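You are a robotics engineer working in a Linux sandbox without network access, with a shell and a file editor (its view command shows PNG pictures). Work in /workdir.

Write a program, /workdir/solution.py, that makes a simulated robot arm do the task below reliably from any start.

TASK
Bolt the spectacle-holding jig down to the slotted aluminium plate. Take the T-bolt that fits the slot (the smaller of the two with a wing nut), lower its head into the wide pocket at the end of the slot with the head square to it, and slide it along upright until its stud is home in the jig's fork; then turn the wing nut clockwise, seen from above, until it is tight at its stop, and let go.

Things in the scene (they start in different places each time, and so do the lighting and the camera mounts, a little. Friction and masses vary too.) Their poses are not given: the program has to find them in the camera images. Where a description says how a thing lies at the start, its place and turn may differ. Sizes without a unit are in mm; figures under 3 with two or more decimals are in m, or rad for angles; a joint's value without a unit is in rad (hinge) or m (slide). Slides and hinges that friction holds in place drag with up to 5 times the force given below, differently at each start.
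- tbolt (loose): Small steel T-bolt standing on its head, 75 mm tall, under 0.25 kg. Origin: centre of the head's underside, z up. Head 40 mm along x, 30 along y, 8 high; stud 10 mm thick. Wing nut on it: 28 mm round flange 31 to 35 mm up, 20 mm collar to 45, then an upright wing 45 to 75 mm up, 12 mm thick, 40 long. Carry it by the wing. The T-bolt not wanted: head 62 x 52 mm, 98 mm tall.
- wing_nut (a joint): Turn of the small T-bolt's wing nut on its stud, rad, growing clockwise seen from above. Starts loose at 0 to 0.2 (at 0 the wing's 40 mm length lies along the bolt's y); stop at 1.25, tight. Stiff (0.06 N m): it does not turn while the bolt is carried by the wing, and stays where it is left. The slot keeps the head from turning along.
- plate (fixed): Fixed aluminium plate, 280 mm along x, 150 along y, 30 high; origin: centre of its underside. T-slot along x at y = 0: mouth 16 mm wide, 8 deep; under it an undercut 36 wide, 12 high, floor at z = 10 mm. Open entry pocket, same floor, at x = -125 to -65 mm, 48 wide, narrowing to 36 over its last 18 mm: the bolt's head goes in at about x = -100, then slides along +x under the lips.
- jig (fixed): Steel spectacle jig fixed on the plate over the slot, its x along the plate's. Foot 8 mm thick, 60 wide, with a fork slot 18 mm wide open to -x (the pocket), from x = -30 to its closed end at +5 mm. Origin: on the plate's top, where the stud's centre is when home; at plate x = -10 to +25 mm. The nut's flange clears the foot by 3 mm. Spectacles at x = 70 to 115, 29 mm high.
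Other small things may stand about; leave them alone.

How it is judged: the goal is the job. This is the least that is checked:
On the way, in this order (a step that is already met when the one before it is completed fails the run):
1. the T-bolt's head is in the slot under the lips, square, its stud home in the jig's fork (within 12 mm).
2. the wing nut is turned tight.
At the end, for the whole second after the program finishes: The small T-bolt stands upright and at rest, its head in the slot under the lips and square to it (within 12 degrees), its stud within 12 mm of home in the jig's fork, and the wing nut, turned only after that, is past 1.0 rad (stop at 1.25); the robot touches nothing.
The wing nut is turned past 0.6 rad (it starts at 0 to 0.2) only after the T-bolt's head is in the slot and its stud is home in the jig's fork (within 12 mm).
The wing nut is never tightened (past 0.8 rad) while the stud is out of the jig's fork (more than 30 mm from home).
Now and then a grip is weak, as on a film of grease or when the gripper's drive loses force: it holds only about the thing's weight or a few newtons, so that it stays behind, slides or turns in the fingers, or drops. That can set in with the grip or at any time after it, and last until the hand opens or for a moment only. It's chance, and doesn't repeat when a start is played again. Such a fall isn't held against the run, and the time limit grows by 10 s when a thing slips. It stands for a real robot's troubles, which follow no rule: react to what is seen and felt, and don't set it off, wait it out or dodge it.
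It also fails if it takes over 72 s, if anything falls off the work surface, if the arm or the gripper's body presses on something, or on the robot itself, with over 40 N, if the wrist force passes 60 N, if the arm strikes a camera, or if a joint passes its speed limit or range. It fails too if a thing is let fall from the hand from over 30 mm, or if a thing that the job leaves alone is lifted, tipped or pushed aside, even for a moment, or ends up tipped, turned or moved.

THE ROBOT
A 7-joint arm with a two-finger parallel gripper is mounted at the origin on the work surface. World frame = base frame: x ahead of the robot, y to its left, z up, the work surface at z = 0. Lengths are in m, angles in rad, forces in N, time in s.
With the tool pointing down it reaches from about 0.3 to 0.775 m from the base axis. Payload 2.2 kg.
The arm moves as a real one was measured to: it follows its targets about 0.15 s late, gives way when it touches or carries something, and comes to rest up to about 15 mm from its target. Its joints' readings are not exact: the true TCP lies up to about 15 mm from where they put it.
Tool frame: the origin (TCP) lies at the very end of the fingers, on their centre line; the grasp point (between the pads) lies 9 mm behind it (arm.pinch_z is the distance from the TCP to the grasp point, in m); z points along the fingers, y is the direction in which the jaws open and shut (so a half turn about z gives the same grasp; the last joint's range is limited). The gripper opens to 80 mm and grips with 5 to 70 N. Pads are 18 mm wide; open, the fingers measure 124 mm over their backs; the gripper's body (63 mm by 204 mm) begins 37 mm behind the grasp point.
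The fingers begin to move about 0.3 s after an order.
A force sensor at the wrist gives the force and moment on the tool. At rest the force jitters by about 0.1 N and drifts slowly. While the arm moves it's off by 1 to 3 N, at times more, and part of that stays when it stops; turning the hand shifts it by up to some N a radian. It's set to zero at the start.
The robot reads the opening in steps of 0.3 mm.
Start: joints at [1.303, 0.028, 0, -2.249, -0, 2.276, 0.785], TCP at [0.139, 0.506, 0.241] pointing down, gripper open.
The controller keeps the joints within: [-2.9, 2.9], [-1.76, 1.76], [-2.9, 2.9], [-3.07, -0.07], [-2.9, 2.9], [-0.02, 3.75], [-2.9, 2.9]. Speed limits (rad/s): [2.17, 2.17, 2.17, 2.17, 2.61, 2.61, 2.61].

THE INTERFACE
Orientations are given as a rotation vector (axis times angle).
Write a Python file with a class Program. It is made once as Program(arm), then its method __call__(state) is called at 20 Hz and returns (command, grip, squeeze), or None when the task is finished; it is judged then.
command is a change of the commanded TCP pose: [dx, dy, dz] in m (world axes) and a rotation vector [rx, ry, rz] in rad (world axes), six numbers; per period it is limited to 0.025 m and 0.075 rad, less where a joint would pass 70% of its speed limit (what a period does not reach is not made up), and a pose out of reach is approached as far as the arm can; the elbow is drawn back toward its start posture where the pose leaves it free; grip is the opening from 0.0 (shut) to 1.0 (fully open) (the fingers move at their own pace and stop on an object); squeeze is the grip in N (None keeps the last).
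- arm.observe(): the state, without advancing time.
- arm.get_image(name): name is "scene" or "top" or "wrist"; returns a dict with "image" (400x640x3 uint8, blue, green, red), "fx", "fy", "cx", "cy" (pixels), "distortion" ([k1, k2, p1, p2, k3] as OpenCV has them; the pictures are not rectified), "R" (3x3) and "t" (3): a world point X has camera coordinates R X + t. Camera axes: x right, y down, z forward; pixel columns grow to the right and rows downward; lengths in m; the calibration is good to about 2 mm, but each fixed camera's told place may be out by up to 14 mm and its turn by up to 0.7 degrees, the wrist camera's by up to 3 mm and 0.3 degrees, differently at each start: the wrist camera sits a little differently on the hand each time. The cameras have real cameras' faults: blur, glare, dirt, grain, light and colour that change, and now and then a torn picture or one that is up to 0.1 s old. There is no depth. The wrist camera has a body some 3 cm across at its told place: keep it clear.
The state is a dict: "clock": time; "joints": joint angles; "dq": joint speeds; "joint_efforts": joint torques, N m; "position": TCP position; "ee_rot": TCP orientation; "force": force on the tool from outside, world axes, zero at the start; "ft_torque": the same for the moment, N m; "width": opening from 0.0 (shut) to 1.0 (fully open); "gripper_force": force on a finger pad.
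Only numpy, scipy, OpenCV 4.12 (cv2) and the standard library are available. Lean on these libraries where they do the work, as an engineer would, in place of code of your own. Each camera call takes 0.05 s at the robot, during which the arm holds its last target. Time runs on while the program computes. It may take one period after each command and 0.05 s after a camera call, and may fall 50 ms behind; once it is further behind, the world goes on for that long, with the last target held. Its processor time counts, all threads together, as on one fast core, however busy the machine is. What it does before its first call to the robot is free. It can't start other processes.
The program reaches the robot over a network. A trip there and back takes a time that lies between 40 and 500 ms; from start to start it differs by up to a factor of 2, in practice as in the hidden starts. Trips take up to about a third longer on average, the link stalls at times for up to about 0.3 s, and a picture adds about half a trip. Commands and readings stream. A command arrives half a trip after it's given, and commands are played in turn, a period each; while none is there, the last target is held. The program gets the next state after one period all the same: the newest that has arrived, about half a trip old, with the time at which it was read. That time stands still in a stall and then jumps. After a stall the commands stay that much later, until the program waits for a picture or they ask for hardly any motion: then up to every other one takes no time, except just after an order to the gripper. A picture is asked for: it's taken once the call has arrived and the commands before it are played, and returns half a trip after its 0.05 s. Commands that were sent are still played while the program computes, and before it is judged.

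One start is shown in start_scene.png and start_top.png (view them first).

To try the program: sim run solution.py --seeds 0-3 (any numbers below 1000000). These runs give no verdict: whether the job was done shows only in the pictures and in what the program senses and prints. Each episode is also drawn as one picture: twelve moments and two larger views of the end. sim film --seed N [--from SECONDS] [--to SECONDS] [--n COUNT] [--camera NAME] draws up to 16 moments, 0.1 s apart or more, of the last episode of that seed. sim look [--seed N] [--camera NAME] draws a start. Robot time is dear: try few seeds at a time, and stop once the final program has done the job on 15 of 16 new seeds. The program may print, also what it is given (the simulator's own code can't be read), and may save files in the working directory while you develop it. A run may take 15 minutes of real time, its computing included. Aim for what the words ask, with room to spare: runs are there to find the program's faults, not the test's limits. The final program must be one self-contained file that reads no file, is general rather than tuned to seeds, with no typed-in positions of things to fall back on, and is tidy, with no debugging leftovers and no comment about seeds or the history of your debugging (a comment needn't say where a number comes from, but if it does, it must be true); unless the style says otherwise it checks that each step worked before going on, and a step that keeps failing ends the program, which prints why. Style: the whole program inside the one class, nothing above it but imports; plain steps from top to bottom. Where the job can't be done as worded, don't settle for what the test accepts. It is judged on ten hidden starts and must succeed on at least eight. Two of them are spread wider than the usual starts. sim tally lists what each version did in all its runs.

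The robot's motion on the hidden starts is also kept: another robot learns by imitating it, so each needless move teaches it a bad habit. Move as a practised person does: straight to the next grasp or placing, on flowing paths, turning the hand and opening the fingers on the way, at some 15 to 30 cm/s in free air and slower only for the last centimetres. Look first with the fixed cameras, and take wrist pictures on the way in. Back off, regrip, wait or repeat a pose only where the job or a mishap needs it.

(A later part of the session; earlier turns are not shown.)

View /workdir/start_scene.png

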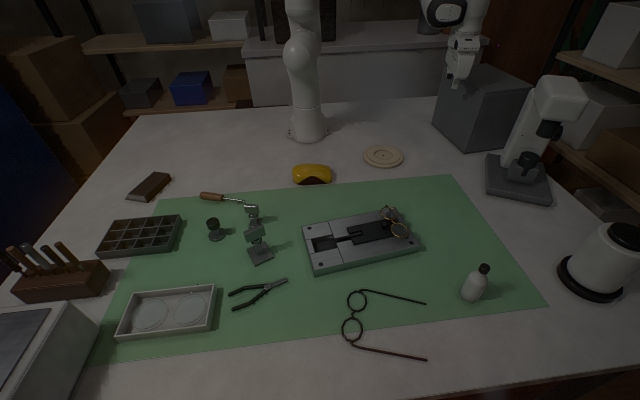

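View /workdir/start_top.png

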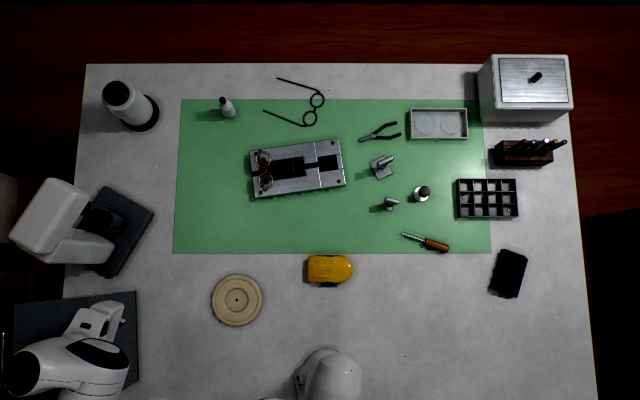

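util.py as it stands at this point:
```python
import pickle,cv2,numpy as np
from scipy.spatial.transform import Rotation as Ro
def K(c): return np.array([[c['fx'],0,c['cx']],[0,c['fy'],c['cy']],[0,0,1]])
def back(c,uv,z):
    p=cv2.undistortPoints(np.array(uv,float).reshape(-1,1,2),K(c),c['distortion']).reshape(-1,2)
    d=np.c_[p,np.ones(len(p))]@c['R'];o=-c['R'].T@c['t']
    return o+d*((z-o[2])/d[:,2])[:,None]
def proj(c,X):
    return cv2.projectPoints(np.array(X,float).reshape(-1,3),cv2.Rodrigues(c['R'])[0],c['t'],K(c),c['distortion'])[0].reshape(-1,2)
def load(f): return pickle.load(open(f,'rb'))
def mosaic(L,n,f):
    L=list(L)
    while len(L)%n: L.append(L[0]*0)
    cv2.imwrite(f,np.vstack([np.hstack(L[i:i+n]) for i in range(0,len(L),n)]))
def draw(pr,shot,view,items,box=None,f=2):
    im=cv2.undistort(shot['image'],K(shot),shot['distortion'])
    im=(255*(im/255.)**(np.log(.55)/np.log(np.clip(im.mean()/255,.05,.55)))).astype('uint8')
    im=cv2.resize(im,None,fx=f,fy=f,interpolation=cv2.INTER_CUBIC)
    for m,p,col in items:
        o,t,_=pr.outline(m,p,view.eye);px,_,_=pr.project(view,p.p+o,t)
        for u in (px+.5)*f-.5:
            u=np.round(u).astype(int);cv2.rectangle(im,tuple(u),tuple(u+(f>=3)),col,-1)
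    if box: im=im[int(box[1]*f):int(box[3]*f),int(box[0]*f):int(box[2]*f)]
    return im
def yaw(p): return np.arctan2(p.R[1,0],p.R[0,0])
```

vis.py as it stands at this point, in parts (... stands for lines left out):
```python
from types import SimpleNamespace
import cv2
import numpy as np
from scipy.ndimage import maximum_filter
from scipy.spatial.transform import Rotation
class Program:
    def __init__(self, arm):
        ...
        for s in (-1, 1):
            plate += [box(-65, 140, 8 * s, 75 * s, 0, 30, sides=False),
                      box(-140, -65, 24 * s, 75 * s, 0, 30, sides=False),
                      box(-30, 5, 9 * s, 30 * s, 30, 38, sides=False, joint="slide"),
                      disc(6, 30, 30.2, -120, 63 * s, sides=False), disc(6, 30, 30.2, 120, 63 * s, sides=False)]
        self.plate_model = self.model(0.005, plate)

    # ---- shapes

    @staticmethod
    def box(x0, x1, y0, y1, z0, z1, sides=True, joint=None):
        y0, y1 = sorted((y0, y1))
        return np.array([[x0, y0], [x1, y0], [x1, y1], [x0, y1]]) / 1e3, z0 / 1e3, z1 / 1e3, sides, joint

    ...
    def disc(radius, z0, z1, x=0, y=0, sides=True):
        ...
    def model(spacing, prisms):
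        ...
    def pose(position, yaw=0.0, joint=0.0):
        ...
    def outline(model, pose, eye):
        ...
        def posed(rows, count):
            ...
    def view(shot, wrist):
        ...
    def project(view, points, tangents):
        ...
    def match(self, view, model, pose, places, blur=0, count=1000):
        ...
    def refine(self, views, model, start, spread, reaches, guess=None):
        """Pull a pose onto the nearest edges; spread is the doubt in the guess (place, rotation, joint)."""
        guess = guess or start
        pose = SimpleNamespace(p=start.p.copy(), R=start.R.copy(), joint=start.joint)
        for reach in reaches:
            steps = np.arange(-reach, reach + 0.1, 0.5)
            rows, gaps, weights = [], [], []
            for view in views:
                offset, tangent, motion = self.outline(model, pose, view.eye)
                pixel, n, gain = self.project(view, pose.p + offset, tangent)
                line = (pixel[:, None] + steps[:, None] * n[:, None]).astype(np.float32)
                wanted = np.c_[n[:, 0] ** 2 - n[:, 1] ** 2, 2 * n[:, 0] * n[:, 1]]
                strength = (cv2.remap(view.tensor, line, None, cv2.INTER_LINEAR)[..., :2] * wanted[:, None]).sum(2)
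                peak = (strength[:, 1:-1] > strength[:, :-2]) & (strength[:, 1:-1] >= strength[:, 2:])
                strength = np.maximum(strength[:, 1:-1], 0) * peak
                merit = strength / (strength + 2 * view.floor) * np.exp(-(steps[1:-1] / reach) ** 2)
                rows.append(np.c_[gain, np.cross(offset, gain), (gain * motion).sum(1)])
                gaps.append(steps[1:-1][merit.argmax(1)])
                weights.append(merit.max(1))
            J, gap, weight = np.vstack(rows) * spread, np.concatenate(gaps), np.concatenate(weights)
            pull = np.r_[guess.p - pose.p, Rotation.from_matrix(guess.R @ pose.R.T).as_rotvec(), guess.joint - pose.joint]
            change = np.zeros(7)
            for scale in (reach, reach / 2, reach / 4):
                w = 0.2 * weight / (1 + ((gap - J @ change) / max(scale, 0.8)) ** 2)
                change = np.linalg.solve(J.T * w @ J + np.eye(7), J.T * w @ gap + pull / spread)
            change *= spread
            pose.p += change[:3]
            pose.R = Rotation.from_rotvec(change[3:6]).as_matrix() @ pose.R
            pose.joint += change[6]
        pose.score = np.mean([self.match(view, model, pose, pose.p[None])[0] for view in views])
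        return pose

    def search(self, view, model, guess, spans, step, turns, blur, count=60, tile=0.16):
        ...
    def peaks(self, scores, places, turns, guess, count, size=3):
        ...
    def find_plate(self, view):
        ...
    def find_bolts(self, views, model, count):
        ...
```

```bash
cd /workdir; cat > job.txt <<'E'
from collections import deque
from types import SimpleNamespace

import cv2
import numpy as np
from scipy.interpolate import BSpline
from scipy.ndimage import maximum_filter
from scipy.spatial.transform import Rotation


class Program:
    DT = 0.05
    UP = np.array([0.0, 0.0, 1.0])

    def __init__(self, arm):
        cv2.setNumThreads(1)
        self.arm = arm
        box, disc = self.box, self.disc
        self.small_model = self.model(0.002, [
            box(-20, 20, -15, 15, 0, 8, sides=False), disc(5, 8, 31), disc(14, 31, 35, sides=False),
            disc(10, 35, 45, sides=False), box(-5.4, 5.4, -19.4, 19.4, 45.6, 74.4, joint="turn")])
        self.large_model = self.model(0.003, [
            box(-31, 31, -26, 26, 0, 8, sides=False), disc(8, 8, 54), disc(14, 54, 58, sides=False),
            box(-5.4, 5.4, -28, 28, 68, 97.4, joint="turn")])
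        self.knob_model = self.model(0.004, [disc(25, 0, 8, sides=False), disc(16, 41, 60)])
        plate = [box(-140, -125, -24, 24, 0, 30, sides=False), box(5, 70, -30, 30, 30, 38, sides=False, joint="slide")]
        for s in (-1, 1):
            plate += [box(-65, 140, 8 * s, 75 * s, 0, 30, sides=False),
                      box(-140, -65, 24 * s, 75 * s, 0, 30, sides=False),
                      box(-30, 5, 9 * s, 30 * s, 30, 38, sides=False, joint="slide"),
                      disc(6, 30, 30.2, -120, 63 * s, sides=False), disc(6, 30, 30.2, 120, 63 * s, sides=False)]
        self.plate_model = self.model(0.004, plate)
        self.opening, self.squeeze = 0.08, 40.0
        self.steps = self.job()

    def __call__(self, state):
        self.state = state
        command = next(self.steps, None)
        return None if command is None else (command, self.opening / 0.08, self.squeeze)

    def note(self, *a): pass

    def job(self):
        self.aim = np.zeros(6)
        self.aim = self.hand()
        self.sent, self.bias, self.recent = self.aim.copy(), np.zeros(6), deque([self.aim.copy()], 16)
        self.survey()
        bolt = self.bolts[0]
        # approach
        yaw = self.grasp_yaw(bolt)
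        self.opening = 0.036
        over = np.r_[bolt.p[:2], 0.13, 0, 0, yaw]
        yield from self.move(self.aim * 0.6 + over * 0.4 + [0, 0, .05, 0, 0, 0], over * .85 + self.aim * .15 + [0, 0, .02, 0, 0, 0], over)
        view = yield from self.look()
        seen = self.locate(view, self.small_model, bolt, [.036, .036, .012], np.linspace(-.3, .3, 5), [.02, .02, .02, .01, .01, .3, .1])
        self.note('bolt', view, seen, bolt)
        shift = seen.p - bolt.p
        self.plate.p += shift
        bolt = seen
        yaw = self.near(self.yaw(bolt) - bolt.joint + np.pi / 2, self.aim[5])
        grasp = np.r_[bolt.p + [0, 0, 0.056], 0, 0, yaw]
        yield from self.move(grasp + [0, 0, .05, 0, 0, 0], grasp + [0, 0, .03, 0, 0, 0], grasp, speed=0.15, brake=0.15)
        yield from self.hold(1.5, lambda: np.abs(self.hand() - self.aim)[:3].max() < 0.003)
        self.note('close', self.hand() - self.aim)
        self.opening = 0
        yield from self.hold(2, lambda: self.state["width"] < 0.18)
        self.held = self.in_hand(bolt)
        self.note('held', self.held)
        # carry
        goal = self.on_plate(-0.097, 0.05)
        over = self.hand_for(goal, self.slot_yaw())
        top = np.array([0, 0, 1, 0, 0, 0]) * (bolt.p[2] + 0.115 + 0.056)
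        flat = np.array([1, 1, 0, 1, 1, 1])
        yield from self.move(self.aim * flat + top, self.aim * flat + top, over * flat + top, over * flat + top, over)
        view = yield from self.look()
        guess = self.carried()
        bolt = self.locate(view, self.small_model, guess, [.004, .004, .004], [0], [.003, .003, .003, .03, .03, .03, .05], 0.002)
        self.note('inhand', view, bolt, guess)
        plate = self.locate(view, self.plate_model, self.plate, [.024, .024, .008], [-.04, 0, .04], [.02, .02, .01, .02, .02, .1, .012])
        self.note('plate', view, plate, self.plate)
        self.plate = plate
        self.held = self.in_hand(bolt)
        zero = self.state["force"].copy()
        yaw = self.aim[5]
        yield from self.move(self.hand_for(self.on_plate(-0.097, 0.035), yaw), self.hand_for(self.on_plate(-0.097, 0.014), yaw), speed=0.08, brake=0.1)
        self.note('in pocket')
        yield from self.move(self.hand_for(self.on_plate(-0.097, 0.004), yaw), speed=0.012, track=False, until=lambda: self.state["force"][2] - zero[2] > 4)
        yield from self.hold(0.5, track=False)
        self.note('floor', self.plate.R.T @ (self.carried().p - self.plate.p))
        along = self.plate.R[:, 0]
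        yield from self.move(self.aim + np.r_[along * (0.097 + plate.joint - 0.005), 0, 0, 0], speed=0.05, brake=0.08, track=False, until=lambda: np.linalg.norm(self.state["force"] - zero) > 15)
        yield from self.move(self.aim + np.r_[along * 0.02, 0, 0, 0], speed=0.012, track=False, until=lambda: (self.state["force"] - zero) @ along < -6)
        self.note('home', self.plate.R.T @ (self.carried().p - self.plate.p))
        view = yield from self.look(False)
        guess = self.carried()
        bolt = self.locate(view, self.small_model, guess, [.004, .004, .004], [0], [.003, .003, .003, .03, .03, .03, .02], 0.002)
        self.note('homebolt', view, bolt, guess)
        plate = self.locate(view, self.plate_model, self.plate, [.008, .008, .004], [0], [.005, .005, .005, .02, .02, .03, .002])
        self.note('homeplate', view, plate, self.plate)
        t0 = self.state["ft_torque"][2]
        yield from self.move(self.aim - [0, 0, 0, 0, 0, 1.25 - self.held.joint + 0.08], track=False)
        yield from self.move(self.aim - [0, 0, 0, 0, 0, 0.3], speed=0.03, track=False, until=lambda: self.state["ft_torque"][2] - t0 > 0.6)
        self.note('tight')
        yield from self.hold(0.6, track=False)
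        self.opening = 0.036
        yield from self.hold(2, lambda: self.state["width"] > 0.3, track=False)
        guess = self.on_plate(self.plate.joint, 0.01)
        guess.R = Rotation.from_euler("z", -0.15).as_matrix() @ guess.R
        guess.joint = 1.25
        yield from self.move(self.aim + [0, 0, 0.06, 0, 0, 0], track=False)
        view = yield from self.look()
        bolt = self.locate(view, self.small_model, guess, [.012, .012, .004], np.linspace(-.3, .3, 5), [.005, .005, .005, .02, .02, .03, .3])
        self.note('end', view, bolt, guess)

    def survey(self):
        views = [self.view(self.arm.get_image(name), False) for name in ("top", "scene")]
        plates = [self.find_plate(view) for view in views]
        mid = self.pose((plates[0].p + plates[1].p) / 2, np.angle(sum(np.exp(1j * self.yaw(p)) for p in plates)), plates[0].joint)
        for v, p in zip(views, plates):
            T = np.eye(4); T[:3, :3] = p.R @ mid.R.T; T[:3, 3] = p.p - T[:3, :3] @ mid.p
            v.P = v.P @ T; v.eye = T[:3, :3].T @ (v.eye - T[:3, 3])
        self.plate = mid
        self.bolts = sorted(self.find_bolts(views, self.small_model, 5), key=lambda f: -f.score)

    def locate(self, view, model, guess, spans, turns, spread, step=0.004):
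        rough = self.peaks(*self.search(view, model, guess, spans, step, turns, step * 1000, 100), turns, guess, 3)
        return max((self.refine([view], model, r, np.array(spread), [10, 7, 5, 4, 3, 3], guess) for r in rough), key=lambda f: f.score)

    @staticmethod
    def yaw(pose):
        return np.arctan2(pose.R[1, 0], pose.R[0, 0])

    @staticmethod
    def near(angle, other, period=np.pi):
        return angle + period * np.round((other - angle) / period)

    def grasp_yaw(self, bolt):
        return self.near(self.yaw(bolt) - bolt.joint + np.pi / 2, 0.3)

    def slot_yaw(self):
        yaw = self.near(self.yaw(self.plate) + np.pi / 2 - self.held.joint, 0)
        return yaw if np.arctan2(self.plate.p[1], self.plate.p[0]) + 0.785 - yaw + 1.45 < 2.7 else yaw + np.pi

    def on_plate(self, x, z):
        return SimpleNamespace(p=self.plate.p + self.plate.R @ [x, 0, z], R=self.plate.R, joint=self.held.joint)

    def in_hand(self, bolt):
        hand = self.hand(); R = self.rotation(hand)
        return SimpleNamespace(p=R.T @ (bolt.p - hand[:3]), R=R.T @ bolt.R, joint=bolt.joint)

    def carried(self):
        hand = self.hand(); R = self.rotation(hand)
        return SimpleNamespace(p=hand[:3] + R @ self.held.p, R=R @ self.held.R, joint=self.held.joint)

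    def hand_for(self, goal, yaw):
        angles = self.angles(goal.R @ self.held.R.T, yaw)
        if abs(angles[2] - yaw) > np.pi / 2:
            angles = self.angles(goal.R @ np.diag([-1, -1, 1]) @ self.held.R.T, yaw)
        return np.r_[goal.p - self.rotation(np.r_[0, 0, 0, angles]) @ self.held.p, angles]

    # ---- motion

    @staticmethod
    def rotation(hand):
        return (Rotation.from_rotvec([hand[3], hand[4], 0]) * Rotation.from_euler("xz", [np.pi, hand[5]])).as_matrix()

    def angles(self, R, yaw):
        lean = Rotation.align_vectors([R[:, 2]], [-self.UP])[0]
        x = lean.inv().apply(R[:, 0])
        return np.r_[lean.as_rotvec()[:2], self.near(np.arctan2(x[1], x[0]), yaw, 2 * np.pi)]

    def hand(self):
        return np.r_[self.state["position"], self.angles(Rotation.from_rotvec(self.state["ee_rot"]).as_matrix(), self.aim[5])]

    def step(self, aim, track):
        self.aim = aim
        self.recent.append(aim)
        if track:
            hand = self.hand()
            stray = hand - np.clip(hand, np.min(self.recent, 0), np.max(self.recent, 0))
            self.bias = np.clip(self.bias - 1.0 * self.DT * stray, *np.outer([-1, 1], [.02, .02, .02, .05, .05, .05]))
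        target = aim + self.bias
        turn = Rotation.from_matrix(self.rotation(target) @ self.rotation(self.sent).T).as_rotvec()
        command, self.sent = np.r_[target[:3] - self.sent[:3], turn], target
        return command

    def move(self, *points, speed=0.27, brake=0.35, track=True, until=None):
        points = np.array([self.aim, *points])
        k = min(2, len(points) - 1)
        path = BSpline(np.r_[[0] * k, np.linspace(0, 1, len(points) - k + 1), [1] * k], points, k)(np.linspace(0, 1, 200))
        way = np.r_[0, np.cumsum(np.linalg.norm(np.diff(path, axis=0) * [1, 1, 1, .22, .22, .22], axis=1))]
        done = v = 0.0
        while done < way[-1]:
            if until and until():
                return True
            v = min(speed, v + 0.6 * self.DT, np.sqrt(2 * brake * (way[-1] - done)))
            done += v * self.DT
            yield self.step(np.array([np.interp(done, way, column) for column in path.T]), track)
        return False

    def hold(self, seconds, until=None, track=True):
        for _ in range(round(seconds / self.DT)):
            if until and until():
                return True
            yield self.step(self.aim, track)
        return False

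    def look(self, track=True):
        yield from self.hold(0.2, track=track)
        shot = self.arm.get_image("wrist")
        self.state = self.arm.observe()
        self.recent.extend([self.aim] * 8)
        return self.view(shot, True)

E
python3 - <<'E'
v=open('vis.py').read()
v=v.replace("merit = strength / (strength + 2 * view.floor) * np.exp(-(steps[1:-1] / reach) ** 2)","merit = strength / (strength + 8 * view.floor) * np.exp(-0.7 * (steps[1:-1] / reach) ** 2)")
open('v1.py','w').write(open('job.txt').read()+v[v.index('    # ---- shapes'):])
E
cat > dbg.py <<'E'
import sys, pickle, os, numpy as np, traceback
sys.path.insert(0,'/workdir')
from v1 import Program as Base
np.set_printoptions(precision=4,suppress=True,linewidth=200)
class Arm:
    def __init__(s,a): s.a=a; s.shots=[]; s.pinch_z=a.pinch_z
    def observe(s): return s.a.observe()
    def get_image(s,n):
        r=s.a.get_image(n); s.shots.append((n,r,s.a.observe())); return r
class Program(Base):
    def __init__(s,arm):
        s.log=[];s.notes=[];super().__init__(Arm(arm))
    def note(s,*a):
        a=[x for x in a if not hasattr(x,'tensor')]
        s.notes.append((len(s.log),len(s.arm.shots)-1,pickle.loads(pickle.dumps(a))))
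    def __call__(s,st):
        try: r=super().__call__(st)
        except Exception: traceback.print_exc(file=sys.stdout); r=None
        s.log.append((st,s.aim.copy(),s.bias.copy(),s.hand(),s.opening))
        if r is None: pickle.dump((s.log,s.notes,s.arm.shots),open('data/last.pkl','wb'))
        return r
E
cat > show.py <<'E'
from util import *
import sys
from v1 import Program
np.set_printoptions(precision=1,suppress=True,linewidth=220)
pr=Program(None)
L,N,S=load(f'data/r{sys.argv[1]}.pkl');out={}
def fmt(x):
    if hasattr(x,'R'): return '%s %s j%.3f s%.2f'%(x.p*1e3,Ro.from_matrix(x.R).as_euler('xyz',degrees=True),x.joint,getattr(x,'score',0))
    return str(x*1e3 if isinstance(x,np.ndarray) else x)
for i,k,a in N:
    print(i,'%.2f'%L[i][0]['clock'],' | '.join(map(fmt,a)))
    if len(a)>2 and hasattr(a[1],'score') and S[k][0]=='wrist': out.setdefault(k,[]).append((pr.plate_model if 'plate' in a[0] else pr.small_model,a[1],(255,0,0) if 'plate' in a[0] else (0,0,255)))
mosaic([draw(pr,S[k][1],pr.view(S[k][1],True),it,(160,80,560,400),3)[:,:] for k,it in out.items()],2,'a.png')
if len(sys.argv)>2:
  for i in range(int(sys.argv[2]),len(L),int(sys.argv[3])):
    s,aim,b,h,o=L[i];u=np.array([1e3]*3+[57.3]*3)
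    print(i,'%.2f'%s['clock'],(aim*u)[[0,1,2,5]],'err',(h-aim)*u,'bias',(b*1e3)[:3],'F',s['force'],'T %.2f %.2f %.2f'%tuple(s['ft_torque']),'w%.1f g%.0f q7 %.2f'%(s['width']*80,s['gripper_force'],s['joints'][6]))
E
cat > go.sh <<'E'
for s in "$@"; do rm -f data/last.pkl; sim run dbg.py --seeds $s; mv data/last.pkl data/r$s.pkl; done
E
sh go.sh 3; python3 show.py 3 60 3
```

View /workdir/a.png

```text
seed 3: ran (22.75 s, 0.7 s of it while the program computed)
  peaks (forces smoothed over 0.04 s; joint_speed as a share of its limit): {'wrist_N': 20.3, 'joint_speed': 0.41}
seed 3 drawn, picture: /workdir/pics/film_19_3.png
1 run
73 4.78 bolt | [ 402.1 -183.     2.6] [ -0.   -0.1 -71.6] j0.181 s0.74 | [ 407. -182.    0.] [  0.    0.  -78.8] j0.100 s0.46
101 6.56 close | [-2.4  0.8  2.5 -2.1  4.8 -6.5]
118 7.38 held | [-1.3  0.3 57.5] [179.5   0.5  79.6] j0.181 s0.00
167 9.87 inhand | [558.7  48.8  48.8] [ -2.9   0.4 -86.5] j0.187 s0.40 | [559.1  49.   48.4] [ -2.2   0.1 -86.6] j0.181 s0.00
167 9.87 plate | [564.2 145.6   4.9] [ 0.2  0.1 91.3] j0.009 s0.42 | [557.8 146.4   2.6] [ 0.   0.  92.7] j0.009 s0.00
183 11.08 in pocket
210 12.45 floor | [-96.5  -0.9   9.6]
264 15.15 home | [-3.6 -0.3  9.8]
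268 15.38 homebolt | [565.8 142.7  15. ] [  0.5   0.8 -89.2] j0.191 s0.20 | [564.7 142.2  14.7] [  0.3   0.1 -88.8] j0.187 s0.00
268 15.38 homeplate | [563.1 147.    5.9] [-0.1 -0.1 91.4] j0.009 s0.23 | [564.2 145.6   4.9] [ 0.2  0.1 91.3] j0.009 s0.42
326 18.73 tight
370 20.93 end | [561.4 143.5  13.6] [-0.2 -0.5 82.5] j1.248 s0.46 | [564.  154.9  14.9] [ 0.2  0.1 82.7] j1.250 s0.00
60 4.10 [ 394.1 -148.8  141.4    8.9] err [-44.7  96.5  38.3   2.1  -1.9   9.3] bias [ 0.  -0.   2.1] F [ 0.3 -0.2  0.1] T -0.05 0.05 0.00 w35.9 g0 q7 0.56
63 4.25 [ 401.3 -167.4  135.1    7. ] err [-39.1  81.3  35.1   1.7  -1.9   7.8] bias [ 0.  -0.   2.1] F [ 0.3 -0.7 -0.2] T -0.01 0.07 -0.00 w35.9 g0 q7 0.50
66 4.43 [ 405.8 -178.9  131.1    5.8] err [-28.3  54.5  27.4   1.4  -1.6   5.1] bias [ 0.  -0.   2.1] F [-0.4 -0.3  0.3] T -0.05 0.04 -0.01 w35.9 g0 q7 0.41
69 4.57 [ 407.  -182.   130.     5.5] err [-20.   35.5  20.3   1.   -1.2   3.2] bias [ 0.  -0.   2.1] F [0.1 0.1 0.1] T -0.02 -0.01 -0.01 w35.9 g0 q7 0.34
72 4.73 [ 407.  -182.   130.     5.5] err [-11.3  14.1  11.5   0.2  -0.5   1.1] bias [ 0.  -0.   2.1] F [ 0.3 -0.4 -0.7] T -0.04 -0.01 -0.02 w35.9 g0 q7 0.28
75 5.25 [ 405.2 -182.4  121.9    6.4] err [-1.8  1.2 10.3 -0.7  0.7 -1. ] bias [ 0.3 -0.   1.9] F [-0.  -0.3 -0.2] T 0.02 -0.00 0.01 w35.9 g0 q7 0.26
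78 5.41 [ 402.4 -183.   104.1    7.8] err [ 1.   1.6 28.1 -0.7  0.7 -2.5] bias [ 0.4 -0.1  1.6] F [ 0.  -0.1 -0.3] T 0.02 -0.00 0.00 w35.9 g0 q7 0.26
81 5.53 [ 402.1 -183.    87.8    8. ] err [ 1.3  2.  44.4 -0.7  0.7 -2.6] bias [ 0.4 -0.3  1.2] F [ 0.   0.  -0.2] T 0.04 -0.01 0.01 w35.9 g0 q7 0.26
84 5.71 [ 402.1 -183.    74.9    8. ] err [ 0.4  2.6 51.9 -0.2  0.6 -2. ] bias [ 0.4 -0.5  1.2] F [-0.   0.5  1.8] T 0.03 -0.05 0.02 w35.9 g0 q7 0.22
87 5.87 [ 402.1 -183.    65.6    8. ] err [-3.5  2.3 43.1  0.1  0.6 -0.9] bias [ 0.7 -0.7  1.2] F [-0.5  0.4 -0. ] T 0.00 0.02 0.00 w35.9 g0 q7 0.15
90 6.01 [ 402.1 -183.    60.     8. ] err [-4.9  2.5 30.6  0.   0.6 -0.5] bias [ 1.4 -0.9  1.2] F [-0.7 -0.3 -1.1] T 0.01 -0.01 -0.00 w35.9 g0 q7 0.10
93 6.15 [ 402.1 -183.    58.6    8. ] err [-5.6  2.8 18.2 -0.2  0.6 -0.4] bias [ 2.2 -1.3  1.2] F [-0.4 -0.3 -0.7] T 0.05 -0.00 0.00 w35.9 g0 q7 0.07
96 6.31 [ 402.1 -183.    58.6    8. ] err [-4.5  1.9  9.1 -0.2  0.5 -0.3] bias [ 3.  -1.6  1.2] F [-0.3  0.1 -0.5] T 0.02 -0.01 0.01 w35.9 g0 q7 0.05
99 6.44 [ 402.1 -183.    58.6    8. ] err [-3.4  1.2  4.5 -0.2  0.4 -0.3] bias [ 3.5 -1.9  1.2] F [-0.1 -0.2 -0.5] T 0.02 0.02 0.01 w35.9 g0 q7 0.04
102 6.60 [ 402.1 -183.    58.6    8. ] err [-1.9  0.7  2.4 -0.1  0.2 -0.4] bias [ 3.9 -2.   1.2] F [-0.1 -0.1  0.2] T 0.01 -0.02 0.01 w35.9 g0 q7 0.04
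105 6.75 [ 402.1 -183.    58.6    8. ] err [-0.6  0.4  2.5  0.1  0.  -0.5] bias [ 4.  -2.   1.1] F [ 0.1  0.1 -0. ] T 0.00 -0.00 0.01 w35.9 g0 q7 0.04
108 6.91 [ 402.1 -183.    58.6    8. ] err [ 0.3  0.5  2.3  0.3 -0.2 -0.6] bias [ 4.  -2.1  0.8] F [-0.1 -0.2 -0.2] T 0.02 0.01 0.01 w35.9 g0 q7 0.04
111 7.04 [ 402.1 -183.    58.6    8. ] err [ 0.8  0.6  2.1  0.4 -0.3 -0.7] bias [ 3.9 -2.2  0.4] F [-0.2 -0.4 -0.2] T 0.00 0.02 0.00 w35.9 g0 q7 0.04
114 7.21 [ 402.1 -183.    58.6    8. ] err [ 1.   0.4  1.8  0.5 -0.3 -0.4] bias [ 3.8 -2.3  0.2] F [-0.1 -0.1 -0.2] T -0.00 0.01 0.01 w28.3 g0 q7 0.04
117 7.32 [ 402.1 -183.    58.6    8. ] err [ 0.9  0.2  1.6  0.5 -0.3 -0.2] bias [ 3.7 -2.3 -0.1] F [-0.3 -0.2 -0.3] T 0.00 0.01 -0.01 w17.8 g0 q7 0.04
120 7.50 [ 402.1 -183.    67.6    8. ] err [ 1.3 -0.3 -7.5  0.4 -0.3  0.3] bias [ 3.5 -2.3 -0.1] F [-0.6  0.3  2.9] T 0.07 0.18 -0.01 w11.8 g40 q7 0.04
123 7.66 [ 402.1 -183.    90.1    8. ] err [  1.6  -0.7 -30.    0.4  -0.4   0.8] bias [ 3.3 -2.2 -0.1] F [-0.9  0.4  3.7] T 0.08 0.19 -0.01 w11.8 g40 q7 0.04
126 7.82 [ 402.1 -183.   126.1    8. ] err [  1.9  -1.1 -66.    0.3  -0.3   1.2] bias [ 3.  -2.1 -0.1] F [-0.4  0.2  1.4] T 0.09 0.05 -0.01 w11.8 g40 q7 0.04
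129 7.97 [ 402.1 -183.   166.6    8. ] err [   3.    -2.6 -104.5   -0.2   -0.3    1.4] bias [ 2.6 -1.7 -0.1] F [-0.8 -0.2 -2.9] T 0.01 0.10 -0.01 w11.8 g40 q7 0.06
132 8.09 [ 420.8 -156.1  173.6    6.2] err [ -9.9 -30.8 -99.2  -1.   -1.1   3.3] bias [ 2.6 -1.2 -0.1] F [ 0.3  0.1 -3.1] T 0.03 0.03 0.00 w11.8 g40 q7 0.10
135 8.26 [ 443.4 -123.6  173.6    4. ] err [-26.7 -64.  -61.7  -1.1  -1.4   5.4] bias [ 2.6 -0.6 -0.1] F [-1.2  0.7 -2.6] T 0.03 0.04 0.00 w11.8 g40 q7 0.16
138 8.41 [466.  -91.  173.6   1.8] err [-48.5 -95.  -16.3  -0.8  -1.7   7.1] bias [ 2.6  0.  -0.1] F [-0.6 -3.3  0.4] T -0.27 0.10 -0.01 w11.8 g40 q7 0.20
141 8.57 [488.6 -58.5 173.6  -0.4] err [ -62.7 -100.8    7.4   -0.3   -2.     7.7] bias [ 2.6  0.  -0.6] F [-0.  -1.6  0.3] T -0.15 0.16 -0.00 w11.8 g40 q7 0.29
144 8.72 [511.2 -25.9 173.6  -2.6] err [-67.8 -91.2   3.8  -0.5  -1.6   8.2] bias [ 2.6  0.  -1.4] F [-0.7  0.5 -3.1] T 0.12 0.12 -0.00 w11.8 g40 q7 0.43
147 8.87 [533.8   6.6 173.6  -4.8] err [-67.3 -91.    1.   -0.7  -1.5   8.2] bias [ 2.6  0.  -1.7] F [-0.9 -0.4 -2.3] T 0.02 0.05 -0.01 w11.8 g40 q7 0.54
150 9.01 [555.8  38.3 173.6  -6.9] err [-67.4 -94.9   0.4  -0.8  -1.3   8.3] bias [ 2.6  0.  -1.7] F [ 0.8 -1.  -2.3] T -0.03 0.05 -0.00 w11.8 g40 q7 0.65
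153 9.16 [563.3  49.2 155.   -7.6] err [-52.6 -73.3  18.6  -0.6  -1.2   6.8] bias [ 2.6  0.  -1.8] F [ 0.5 -0.3 -1.4] T -0.01 0.06 -0.00 w11.8 g40 q7 0.75
156 9.32 [563.3  49.2 131.2  -7.6] err [-29.4 -38.4  42.3  -0.3  -1.1   4.4] bias [ 2.6  0.  -1.8] F [-0.6 -1.4 -1.8] T 0.01 0.05 -0.00 w11.8 g40 q7 0.86
159 9.46 [563.3  49.2 115.8  -7.6] err [-9.3 -8.8 57.4  0.  -0.9  2.4] bias [ 2.6  0.  -1.8] F [ 0.8  0.7 -0.4] T 0.14 -0.09 -0.01 w11.8 g40 q7 0.95
162 9.60 [563.3  49.2 110.1  -7.6] err [-1.8  4.4 48.4  0.1  0.2  1.3] bias [ 2.6 -0.3 -1.8] F [0.8 1.4 0.1] T 0.20 -0.14 0.01 w11.8 g40 q7 0.99
165 9.77 [563.3  49.2 110.1  -7.6] err [-6.1 -0.2 15.9 -0.1  2.3  0.8] bias [ 2.6 -0.6 -1.8] F [-0.1 -0.3 -2.3] T -0.07 -0.04 -0.02 w11.8 g40 q7 0.99
168 10.38 [564.4  49.1 106.1  -8.1] err [-2.1 -0.4 -0.3  0.1  2.3  1.1] bias [ 2.9 -0.5 -1.6] F [-0.2 -0.3 -1.9] T -0.01 -0.06 -0.00 w11.8 g40 q7 0.99
171 10.53 [566.2  48.9  95.8  -8.8] err [-3.9 -0.3 10.   0.3  2.6  1.8] bias [ 3.1 -0.5 -1.6] F [-0.2 -0.3 -2. ] T -0.03 -0.06 -0.01 w11.8 g40 q7 0.99
174 10.68 [566.9  48.8  87.3  -9.1] err [-4.4 -0.2 18.6  0.4  2.6  2.1] bias [ 3.2 -0.4 -1.6] F [-0.4 -0.3 -1.9] T -0.03 -0.05 -0.00 w11.8 g40 q7 0.99
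177 10.82 [567.1  48.8  81.   -9.2] err [-3.  -0.2 21.9  0.5  2.3  1.6] bias [ 3.2 -0.4 -1.6] F [-0.4  0.3 -1. ] T -0.01 -0.06 0.01 w11.8 g40 q7 1.00
180 10.97 [567.2  48.8  77.2  -9.2] err [-1.9 -0.6 14.7  0.5  1.9  0.9] bias [ 3.2 -0.3 -1.6] F [ 0.3 -0.3 -1.8] T -0.02 -0.05 0.00 w11.8 g40 q7 1.01
183 11.08 [567.2  48.8  75.6  -9.2] err [-1.4 -0.7  8.2  0.5  1.6  0.6] bias [ 3.2 -0.3 -1.6] F [-0.1  0.2 -2.8] T -0.01 -0.03 0.00 w11.8 g40 q7 1.02
186 11.28 [567.2  48.8  73.8  -9.2] err [-0.3 -0.6  2.6  0.6  1.2  0.3] bias [ 3.2 -0.3 -1.6] F [-0.2 -0.1 -2.3] T -0.01 -0.03 0.01 w11.8 g40 q7 1.02
189 11.43 [567.2  48.8  72.   -9.2] err [ 0.3 -0.3  2.1  0.6  1.   0.2] bias [ 3.2 -0.3 -1.6] F [-0.1 -0.1 -1.9] T -0.01 0.00 0.00 w11.8 g40 q7 1.02
192 11.58 [567.2  48.8  70.2  -9.2] err [ 0.5 -0.2  3.   0.6  0.9  0.2] bias [ 3.2 -0.3 -1.6] F [-0.3 -0.  -1.8] T -0.01 -0.02 0.01 w11.8 g40 q7 1.02
195 11.73 [567.2  48.8  68.4  -9.2] err [ 0.6 -0.2  3.6  0.6  0.9  0.2] bias [ 3.2 -0.3 -1.6] F [-0.7 -0.2  1.3] T -0.11 0.11 -0.00 w11.8 g40 q7 1.02
198 11.86 [567.2  48.8  66.6  -9.2] err [ 0.9 -0.2  5.4  0.6  0.8  0.2] bias [ 3.2 -0.3 -1.6] F [-0.6 -0.2  0.7] T -0.04 0.08 0.00 w11.8 g40 q7 1.02
201 12.03 [567.2  48.8  66.2  -9.2] err [ 1.  -0.1  5.7  0.6  0.7  0.2] bias [ 3.2 -0.3 -1.6] F [-0.9 -0.1  2.7] T -0.04 0.17 -0.01 w11.8 g40 q7 1.02
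204 12.18 [567.2  48.8  66.2  -9.2] err [ 1.3 -0.1  5.7  0.5  0.7  0.2] bias [ 3.2 -0.3 -1.6] F [-1.3 -0.1  4.6] T -0.05 0.22 -0.01 w11.8 g40 q7 1.02
207 12.33 [567.2  48.8  66.2  -9.2] err [ 1.5 -0.   5.6  0.5  0.6  0.2] bias [ 3.2 -0.3 -1.6] F [-1.3 -0.1  5.7] T -0.07 0.26 -0.02 w11.8 g40 q7 1.02
210 12.45 [567.1  50.3  66.2  -9.2] err [ 1.6 -1.5  5.6  0.5  0.6  0.2] bias [ 3.2 -0.3 -1.6] F [-1.4 -0.1  5.7] T -0.07 0.28 -0.01 w11.8 g40 q7 1.02
213 12.62 [566.9  57.8  66.2  -9.2] err [ 1.7 -9.   5.6  0.5  0.6  0.2] bias [ 3.2 -0.3 -1.6] F [-1.3 -0.   5.8] T -0.06 0.25 -0.01 w11.8 g40 q7 1.02
216 12.76 [566.8  65.3  66.2  -9.2] err [  1.9 -16.5   5.6   0.5   0.6   0.2] bias [ 3.2 -0.3 -1.6] F [-1.5  0.   5.7] T -0.06 0.26 -0.03 w11.8 g40 q7 1.02
219 12.92 [566.6  72.8  66.2  -9.2] err [  2.4 -22.6   5.6   0.5   0.5   0.2] bias [ 3.2 -0.3 -1.6] F [ 0.4 -1.7  5.2] T -0.49 -0.02 -0.01 w11.8 g40 q7 1.03
222 13.08 [566.4  80.3  66.1  -9.2] err [  2.3 -22.2   5.6   0.6   0.4   0.2] bias [ 3.2 -0.3 -1.6] F [-0.  -1.7  5.2] T -0.46 -0.04 0.01 w11.8 g40 q7 1.04
225 13.22 [566.3  87.7  66.1  -9.2] err [  1.7 -21.5   5.6   0.6   0.3   0.2] bias [ 3.2 -0.3 -1.6] F [-0.3 -1.3  5.1] T -0.42 -0.03 -0.01 w11.8 g40 q7 1.05
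228 13.38 [566.1  95.2  66.1  -9.2] err [  1.  -21.6   5.7   0.6   0.3   0.2] bias [ 3.2 -0.3 -1.6] F [ 0.3 -1.8  5.5] T -0.45 -0.02 -0.01 w11.8 g40 q7 1.07
231 13.53 [565.9 102.7  66.1  -9.2] err [  0.4 -22.5   5.7   0.6   0.3   0.2] bias [ 3.2 -0.3 -1.6] F [ 0.2 -1.7  4.4] T -0.44 -0.03 -0.00 w11.8 g40 q7 1.08
234 13.68 [565.8 110.2  66.1  -9.2] err [ -0.1 -22.    5.7   0.6   0.3   0.1] bias [ 3.2 -0.3 -1.6] F [-0.  -1.5  5. ] T -0.43 0.01 0.01 w11.8 g40 q7 1.09
237 13.82 [565.6 117.7  66.1  -9.2] err [ -0.1 -22.4   5.7   0.6   0.2   0.1] bias [ 3.2 -0.3 -1.6] F [ 0.2 -1.9  5.3] T -0.44 0.02 -0.00 w11.8 g40 q7 1.11
240 13.96 [565.4 125.2  66.   -9.2] err [  0.1 -23.2   5.8   0.7   0.2   0.1] bias [ 3.2 -0.3 -1.6] F [-0.4 -1.4  5.4] T -0.43 0.00 -0.00 w11.8 g40 q7 1.12
243 14.12 [565.2 132.7  66.   -9.2] err [  0.2 -22.4   5.8   0.7   0.1   0.1] bias [ 3.2 -0.3 -1.6] F [-0.8 -1.1  5.4] T -0.42 0.06 -0.01 w11.8 g40 q7 1.13
246 14.28 [565.1 139.9  66.   -9.2] err [  0.3 -22.    5.8   0.7   0.    0.1] bias [ 3.2 -0.3 -1.6] F [-0.2 -1.1  5.3] T -0.41 0.09 -0.01 w11.8 g40 q7 1.15
249 14.41 [565.  145.3  66.   -9.2] err [  0.4 -20.8   5.9   0.7  -0.1   0.1] bias [ 3.2 -0.3 -1.6] F [-0.1 -1.4  5.5] T -0.43 0.08 -0.00 w11.8 g40 q7 1.16
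252 14.56 [564.9 148.8  66.   -9.2] err [  0.5 -16.9   5.9   0.7  -0.2   0.1] bias [ 3.2 -0.3 -1.6] F [-0.7 -1.8  6. ] T -0.48 0.23 -0.02 w11.8 g40 q7 1.17
255 14.71 [564.8 150.   66.   -9.2] err [  0.1 -11.1   5.9   0.7  -0.2   0.1] bias [ 3.2 -0.3 -1.6] F [-1.  -1.3  6. ] T -0.47 0.27 -0.00 w11.8 g40 q7 1.18
258 14.88 [564.8 151.8  66.   -9.2] err [  0.2 -10.4   5.9   0.6  -0.3  -0. ] bias [ 3.2 -0.3 -1.6] F [-1.6 -4.8  6.8] T -1.20 0.47 -0.03 w11.8 g40 q7 1.19
261 15.03 [564.8 153.6  66.   -9.2] err [  0.2 -12.    5.9   0.5  -0.3  -0.1] bias [ 3.2 -0.3 -1.6] F [-1.3 -6.4  6.7] T -1.59 0.40 -0.03 w11.8 g40 q7 1.20
264 15.15 [564.7 154.8  66.   -9.2] err [  0.3 -13.1   5.9   0.5  -0.3  -0.1] bias [ 3.2 -0.3 -1.6] F [-1.2 -6.8  6.9] T -1.70 0.40 -0.04 w11.8 g40 q7 1.20
267 15.31 [564.7 154.8  66.   -9.2] err [  0.3 -12.9   5.8   0.4  -0.4  -0.1] bias [ 3.2 -0.3 -1.6] F [-1.5 -8.1  7. ] T -2.02 0.45 -0.03 w11.8 g40 q7 1.20
270 15.90 [564.7 154.8  66.  -11.6] err [  0.3 -12.7   5.8   0.2  -0.4   2.2] bias [ 3.2 -0.3 -1.6] F [-1.7 -9.5  7.4] T -2.30 0.51 -0.03 w11.8 g40 q7 1.20
273 16.07 [564.7 154.8  66.  -17.4] err [  0.3 -12.7   5.8   0.2  -0.4   8.1] bias [ 3.2 -0.3 -1.6] F [-1.5 -9.5  7.3] T -2.30 0.53 -0.05 w11.8 g40 q7 1.20
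276 16.23 [564.7 154.8  66.  -26.8] err [  0.3 -12.8   5.8   0.2  -0.4  17.2] bias [ 3.2 -0.3 -1.6] F [-1.4 -9.3  7.3] T -2.23 0.50 0.04 w11.8 g40 q7 1.21
279 16.38 [564.7 154.8  66.  -37.3] err [  0.3 -12.7   5.8   0.   -0.5  25.7] bias [ 3.2 -0.3 -1.6] F [-5.8 -9.9 11.2] T -2.25 1.50 0.20 w11.8 g40 q7 1.25
282 16.52 [564.7 154.8  66.  -47.9] err [ -0.8 -12.6   5.8  -0.5  -0.3  31.2] bias [ 3.2 -0.3 -1.6] F [ -9.1 -10.2  14.9] T -2.13 2.21 0.26 w11.8 g40 q7 1.34
285 16.66 [564.7 154.8  66.  -57.7] err [ -1.7 -12.4   6.   -0.7  -0.1  33.5] bias [ 3.2 -0.3 -1.6] F [-7.9 -9.2 12.3] T -1.99 1.92 0.27 w11.8 g40 q7 1.46
288 16.82 [564.7 154.8  66.  -65.3] err [ -1.8 -12.2   6.1  -0.7  -0.1  30.4] bias [ 3.2 -0.3 -1.6] F [-5.7 -8.6  8.7] T -1.90 1.49 0.25 w11.8 g40 q7 1.63
291 16.98 [564.7 154.8  66.  -70.8] err [ -1.8 -11.9   6.1  -0.7  -0.1  25.1] bias [ 3.2 -0.3 -1.6] F [-5.1 -8.5  9.1] T -1.83 1.25 0.26 w11.8 g40 q7 1.80
294 17.12 [564.7 154.8  66.  -74.1] err [ -1.8 -11.8   6.1  -0.7  -0.2  19.3] bias [ 3.2 -0.3 -1.6] F [-4.2 -8.2  8.7] T -1.81 1.13 0.25 w11.8 g40 q7 1.94
297 17.27 [564.7 154.8  66.  -75.1] err [ -1.8 -11.7   6.1  -0.7  -0.2  12.6] bias [ 3.2 -0.3 -1.6] F [-3.5 -8.6  8. ] T -1.76 0.99 0.26 w11.8 g40 q7 2.06
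300 17.43 [564.7 154.8  66.  -76.3] err [ -1.8 -11.6   6.1  -0.7  -0.2   7.7] bias [ 3.2 -0.3 -1.6] F [-3.5 -7.9  8.2] T -1.72 0.87 0.24 w11.8 g40 q7 2.16
303 17.57 [564.7 154.8  66.  -77.5] err [ -1.7 -11.6   6.1  -0.7  -0.2   5.6] bias [ 3.2 -0.3 -1.6] F [-3.5 -7.5  8.5] T -1.72 0.87 0.24 w11.8 g40 q7 2.22
306 17.73 [564.7 154.8  66.  -78.6] err [ -1.7 -11.6   6.1  -0.7  -0.2   5. ] bias [ 3.2 -0.3 -1.6] F [-3.  -7.5  8.4] T -1.72 0.86 0.28 w11.8 g40 q7 2.25
309 17.86 [564.7 154.8  66.  -79.8] err [ -1.7 -11.6   6.1  -0.7  -0.2   5. ] bias [ 3.2 -0.3 -1.6] F [-3.4 -7.4  8.4] T -1.72 0.85 0.27 w11.8 g40 q7 2.27
312 18.02 [564.7 154.8  66.  -81. ] err [ -1.7 -11.6   6.1  -0.7  -0.2   4.9] bias [ 3.2 -0.3 -1.6] F [-3.2 -8.   8.5] T -1.72 0.83 0.26 w11.8 g40 q7 2.29
315 18.18 [564.7 154.8  66.  -82.2] err [ -1.7 -11.6   6.1  -0.7  -0.2   4.7] bias [ 3.2 -0.3 -1.6] F [-2.8 -8.1  8.4] T -1.74 0.83 0.27 w11.8 g40 q7 2.31
318 18.33 [564.7 154.8  66.  -83.3] err [ -1.6 -11.6   6.1  -0.7  -0.2   4.6] bias [ 3.2 -0.3 -1.6] F [-3.  -7.5  8.7] T -1.74 0.82 0.26 w11.8 g40 q7 2.34
321 18.48 [564.7 154.8  66.  -84.5] err [ -1.6 -11.6   6.1  -0.7  -0.2   4.6] bias [ 3.2 -0.3 -1.6] F [-3.1 -7.7  8.3] T -1.74 0.82 0.27 w11.8 g40 q7 2.36
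324 18.62 [564.7 154.8  66.  -85.7] err [ -1.6 -11.6   6.1  -0.7  -0.2   4.7] bias [ 3.2 -0.3 -1.6] F [-2.9 -8.   8.5] T -1.84 0.81 0.38 w11.8 g40 q7 2.38
327 18.77 [564.7 154.8  66.  -86.1] err [ -1.6 -11.6   6.1  -0.7  -0.2   4.2] bias [ 3.2 -0.3 -1.6] F [-3.2 -8.5  8.6] T -1.89 0.78 0.60 w11.8 g40 q7 2.39
330 18.93 [564.7 154.8  66.  -86.1] err [ -1.6 -11.6   6.1  -0.6  -0.2   3.3] bias [ 3.2 -0.3 -1.6] F [-4.1 -8.9 10.1] T -1.96 0.95 0.78 w11.8 g41 q7 2.41
333 19.07 [564.7 154.8  66.  -86.1] err [ -1.5 -11.6   6.   -0.6  -0.2   2.6] bias [ 3.2 -0.3 -1.6] F [-4.7 -9.2 11.3] T -2.01 1.12 0.88 w11.8 g41 q7 2.42
336 19.23 [564.7 154.8  66.  -86.1] err [ -1.4 -11.6   6.   -0.7  -0.2   2.3] bias [ 3.2 -0.3 -1.6] F [-6.9 -9.7 14.1] T -2.09 1.53 0.92 w11.8 g42 q7 2.43
339 19.37 [564.7 154.8  66.  -86.1] err [ -1.4 -11.6   6.   -0.7  -0.2   2.3] bias [ 3.2 -0.3 -1.6] F [-7.1 -9.6 14.6] T -2.11 1.60 0.92 w11.8 g42 q7 2.44
342 19.50 [564.7 154.8  66.  -86.1] err [ -1.4 -11.6   6.   -0.7  -0.2   2.3] bias [ 3.2 -0.3 -1.6] F [-7.1 -9.7 14.6] T -2.10 1.59 0.92 w11.8 g42 q7 2.44
345 19.67 [564.7 154.8  66.  -86.1] err [ -1.3 -11.7   5.9  -0.7  -0.2   2.3] bias [ 3.2 -0.3 -1.6] F [-7.  -9.6 14.4] T -2.11 1.56 0.92 w11.8 g42 q7 2.44
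348 19.82 [564.7 154.8  66.  -86.1] err [ -1.3 -11.7   5.9  -0.7  -0.2   2.3] bias [ 3.2 -0.3 -1.6] F [-6.9 -9.7 14.5] T -2.10 1.55 0.93 w11.8 g42 q7 2.45
351 19.98 [564.7 154.8  66.  -86.1] err [-2.2 -6.5  3.8 -0.4 -0.   1.1] bias [ 3.2 -0.3 -1.6] F [-0.8 -0.4  0.7] T 0.02 -0.02 -0.02 w19.7 g0 q7 2.48
354 20.12 [564.7 154.8  70.5 -86.1] err [-3.   0.3 -5.6 -0.3  0.3  0.5] bias [ 3.2 -0.3 -1.6] F [-0.4  0.1 -0.9] T 0.08 -0.00 0.01 w33.1 g0 q7 2.50
357 20.28 [564.7 154.8  88.5 -86.1] err [ -1.2  -1.1 -24.4  -0.2   0.3   0.2] bias [ 3.2 -0.3 -1.6] F [-0.3 -0.4 -0.2] T -0.00 -0.03 -0.01 w35.9 g0 q7 2.50
360 20.43 [564.7 154.8 110.  -86.1] err [ -0.5  -1.7 -45.6  -0.1   0.3   0.1] bias [ 3.2 -0.3 -1.6] F [-0.4 -0.3 -0.4] T -0.03 -0.03 0.00 w35.9 g0 q7 2.50
363 20.57 [564.7 154.8 122.9 -86.1] err [  2.   -0.4 -56.4  -0.   -0.    0.1] bias [ 3.2 -0.3 -1.6] F [-0.4 -0.5 -1.1] T -0.01 -0.00 -0.00 w35.9 g0 q7 2.50
366 20.72 [564.7 154.8 126.  -86.1] err [  7.8   1.4 -47.    0.2  -1.    0.1] bias [ 2.8 -0.3 -1.6] F [-1.3 -0.6 -1.6] T -0.02 -0.01 -0.01 w35.9 g0 q7 2.51
369 20.88 [564.7 154.8 126.  -86.1] err [  9.9   2.3 -20.6   0.3  -1.2   0.1] bias [ 1.4 -0.7 -1.6] F [0.1 0.2 0.9] T -0.01 -0.02 0.01 w35.9 g0 q7 2.51
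```

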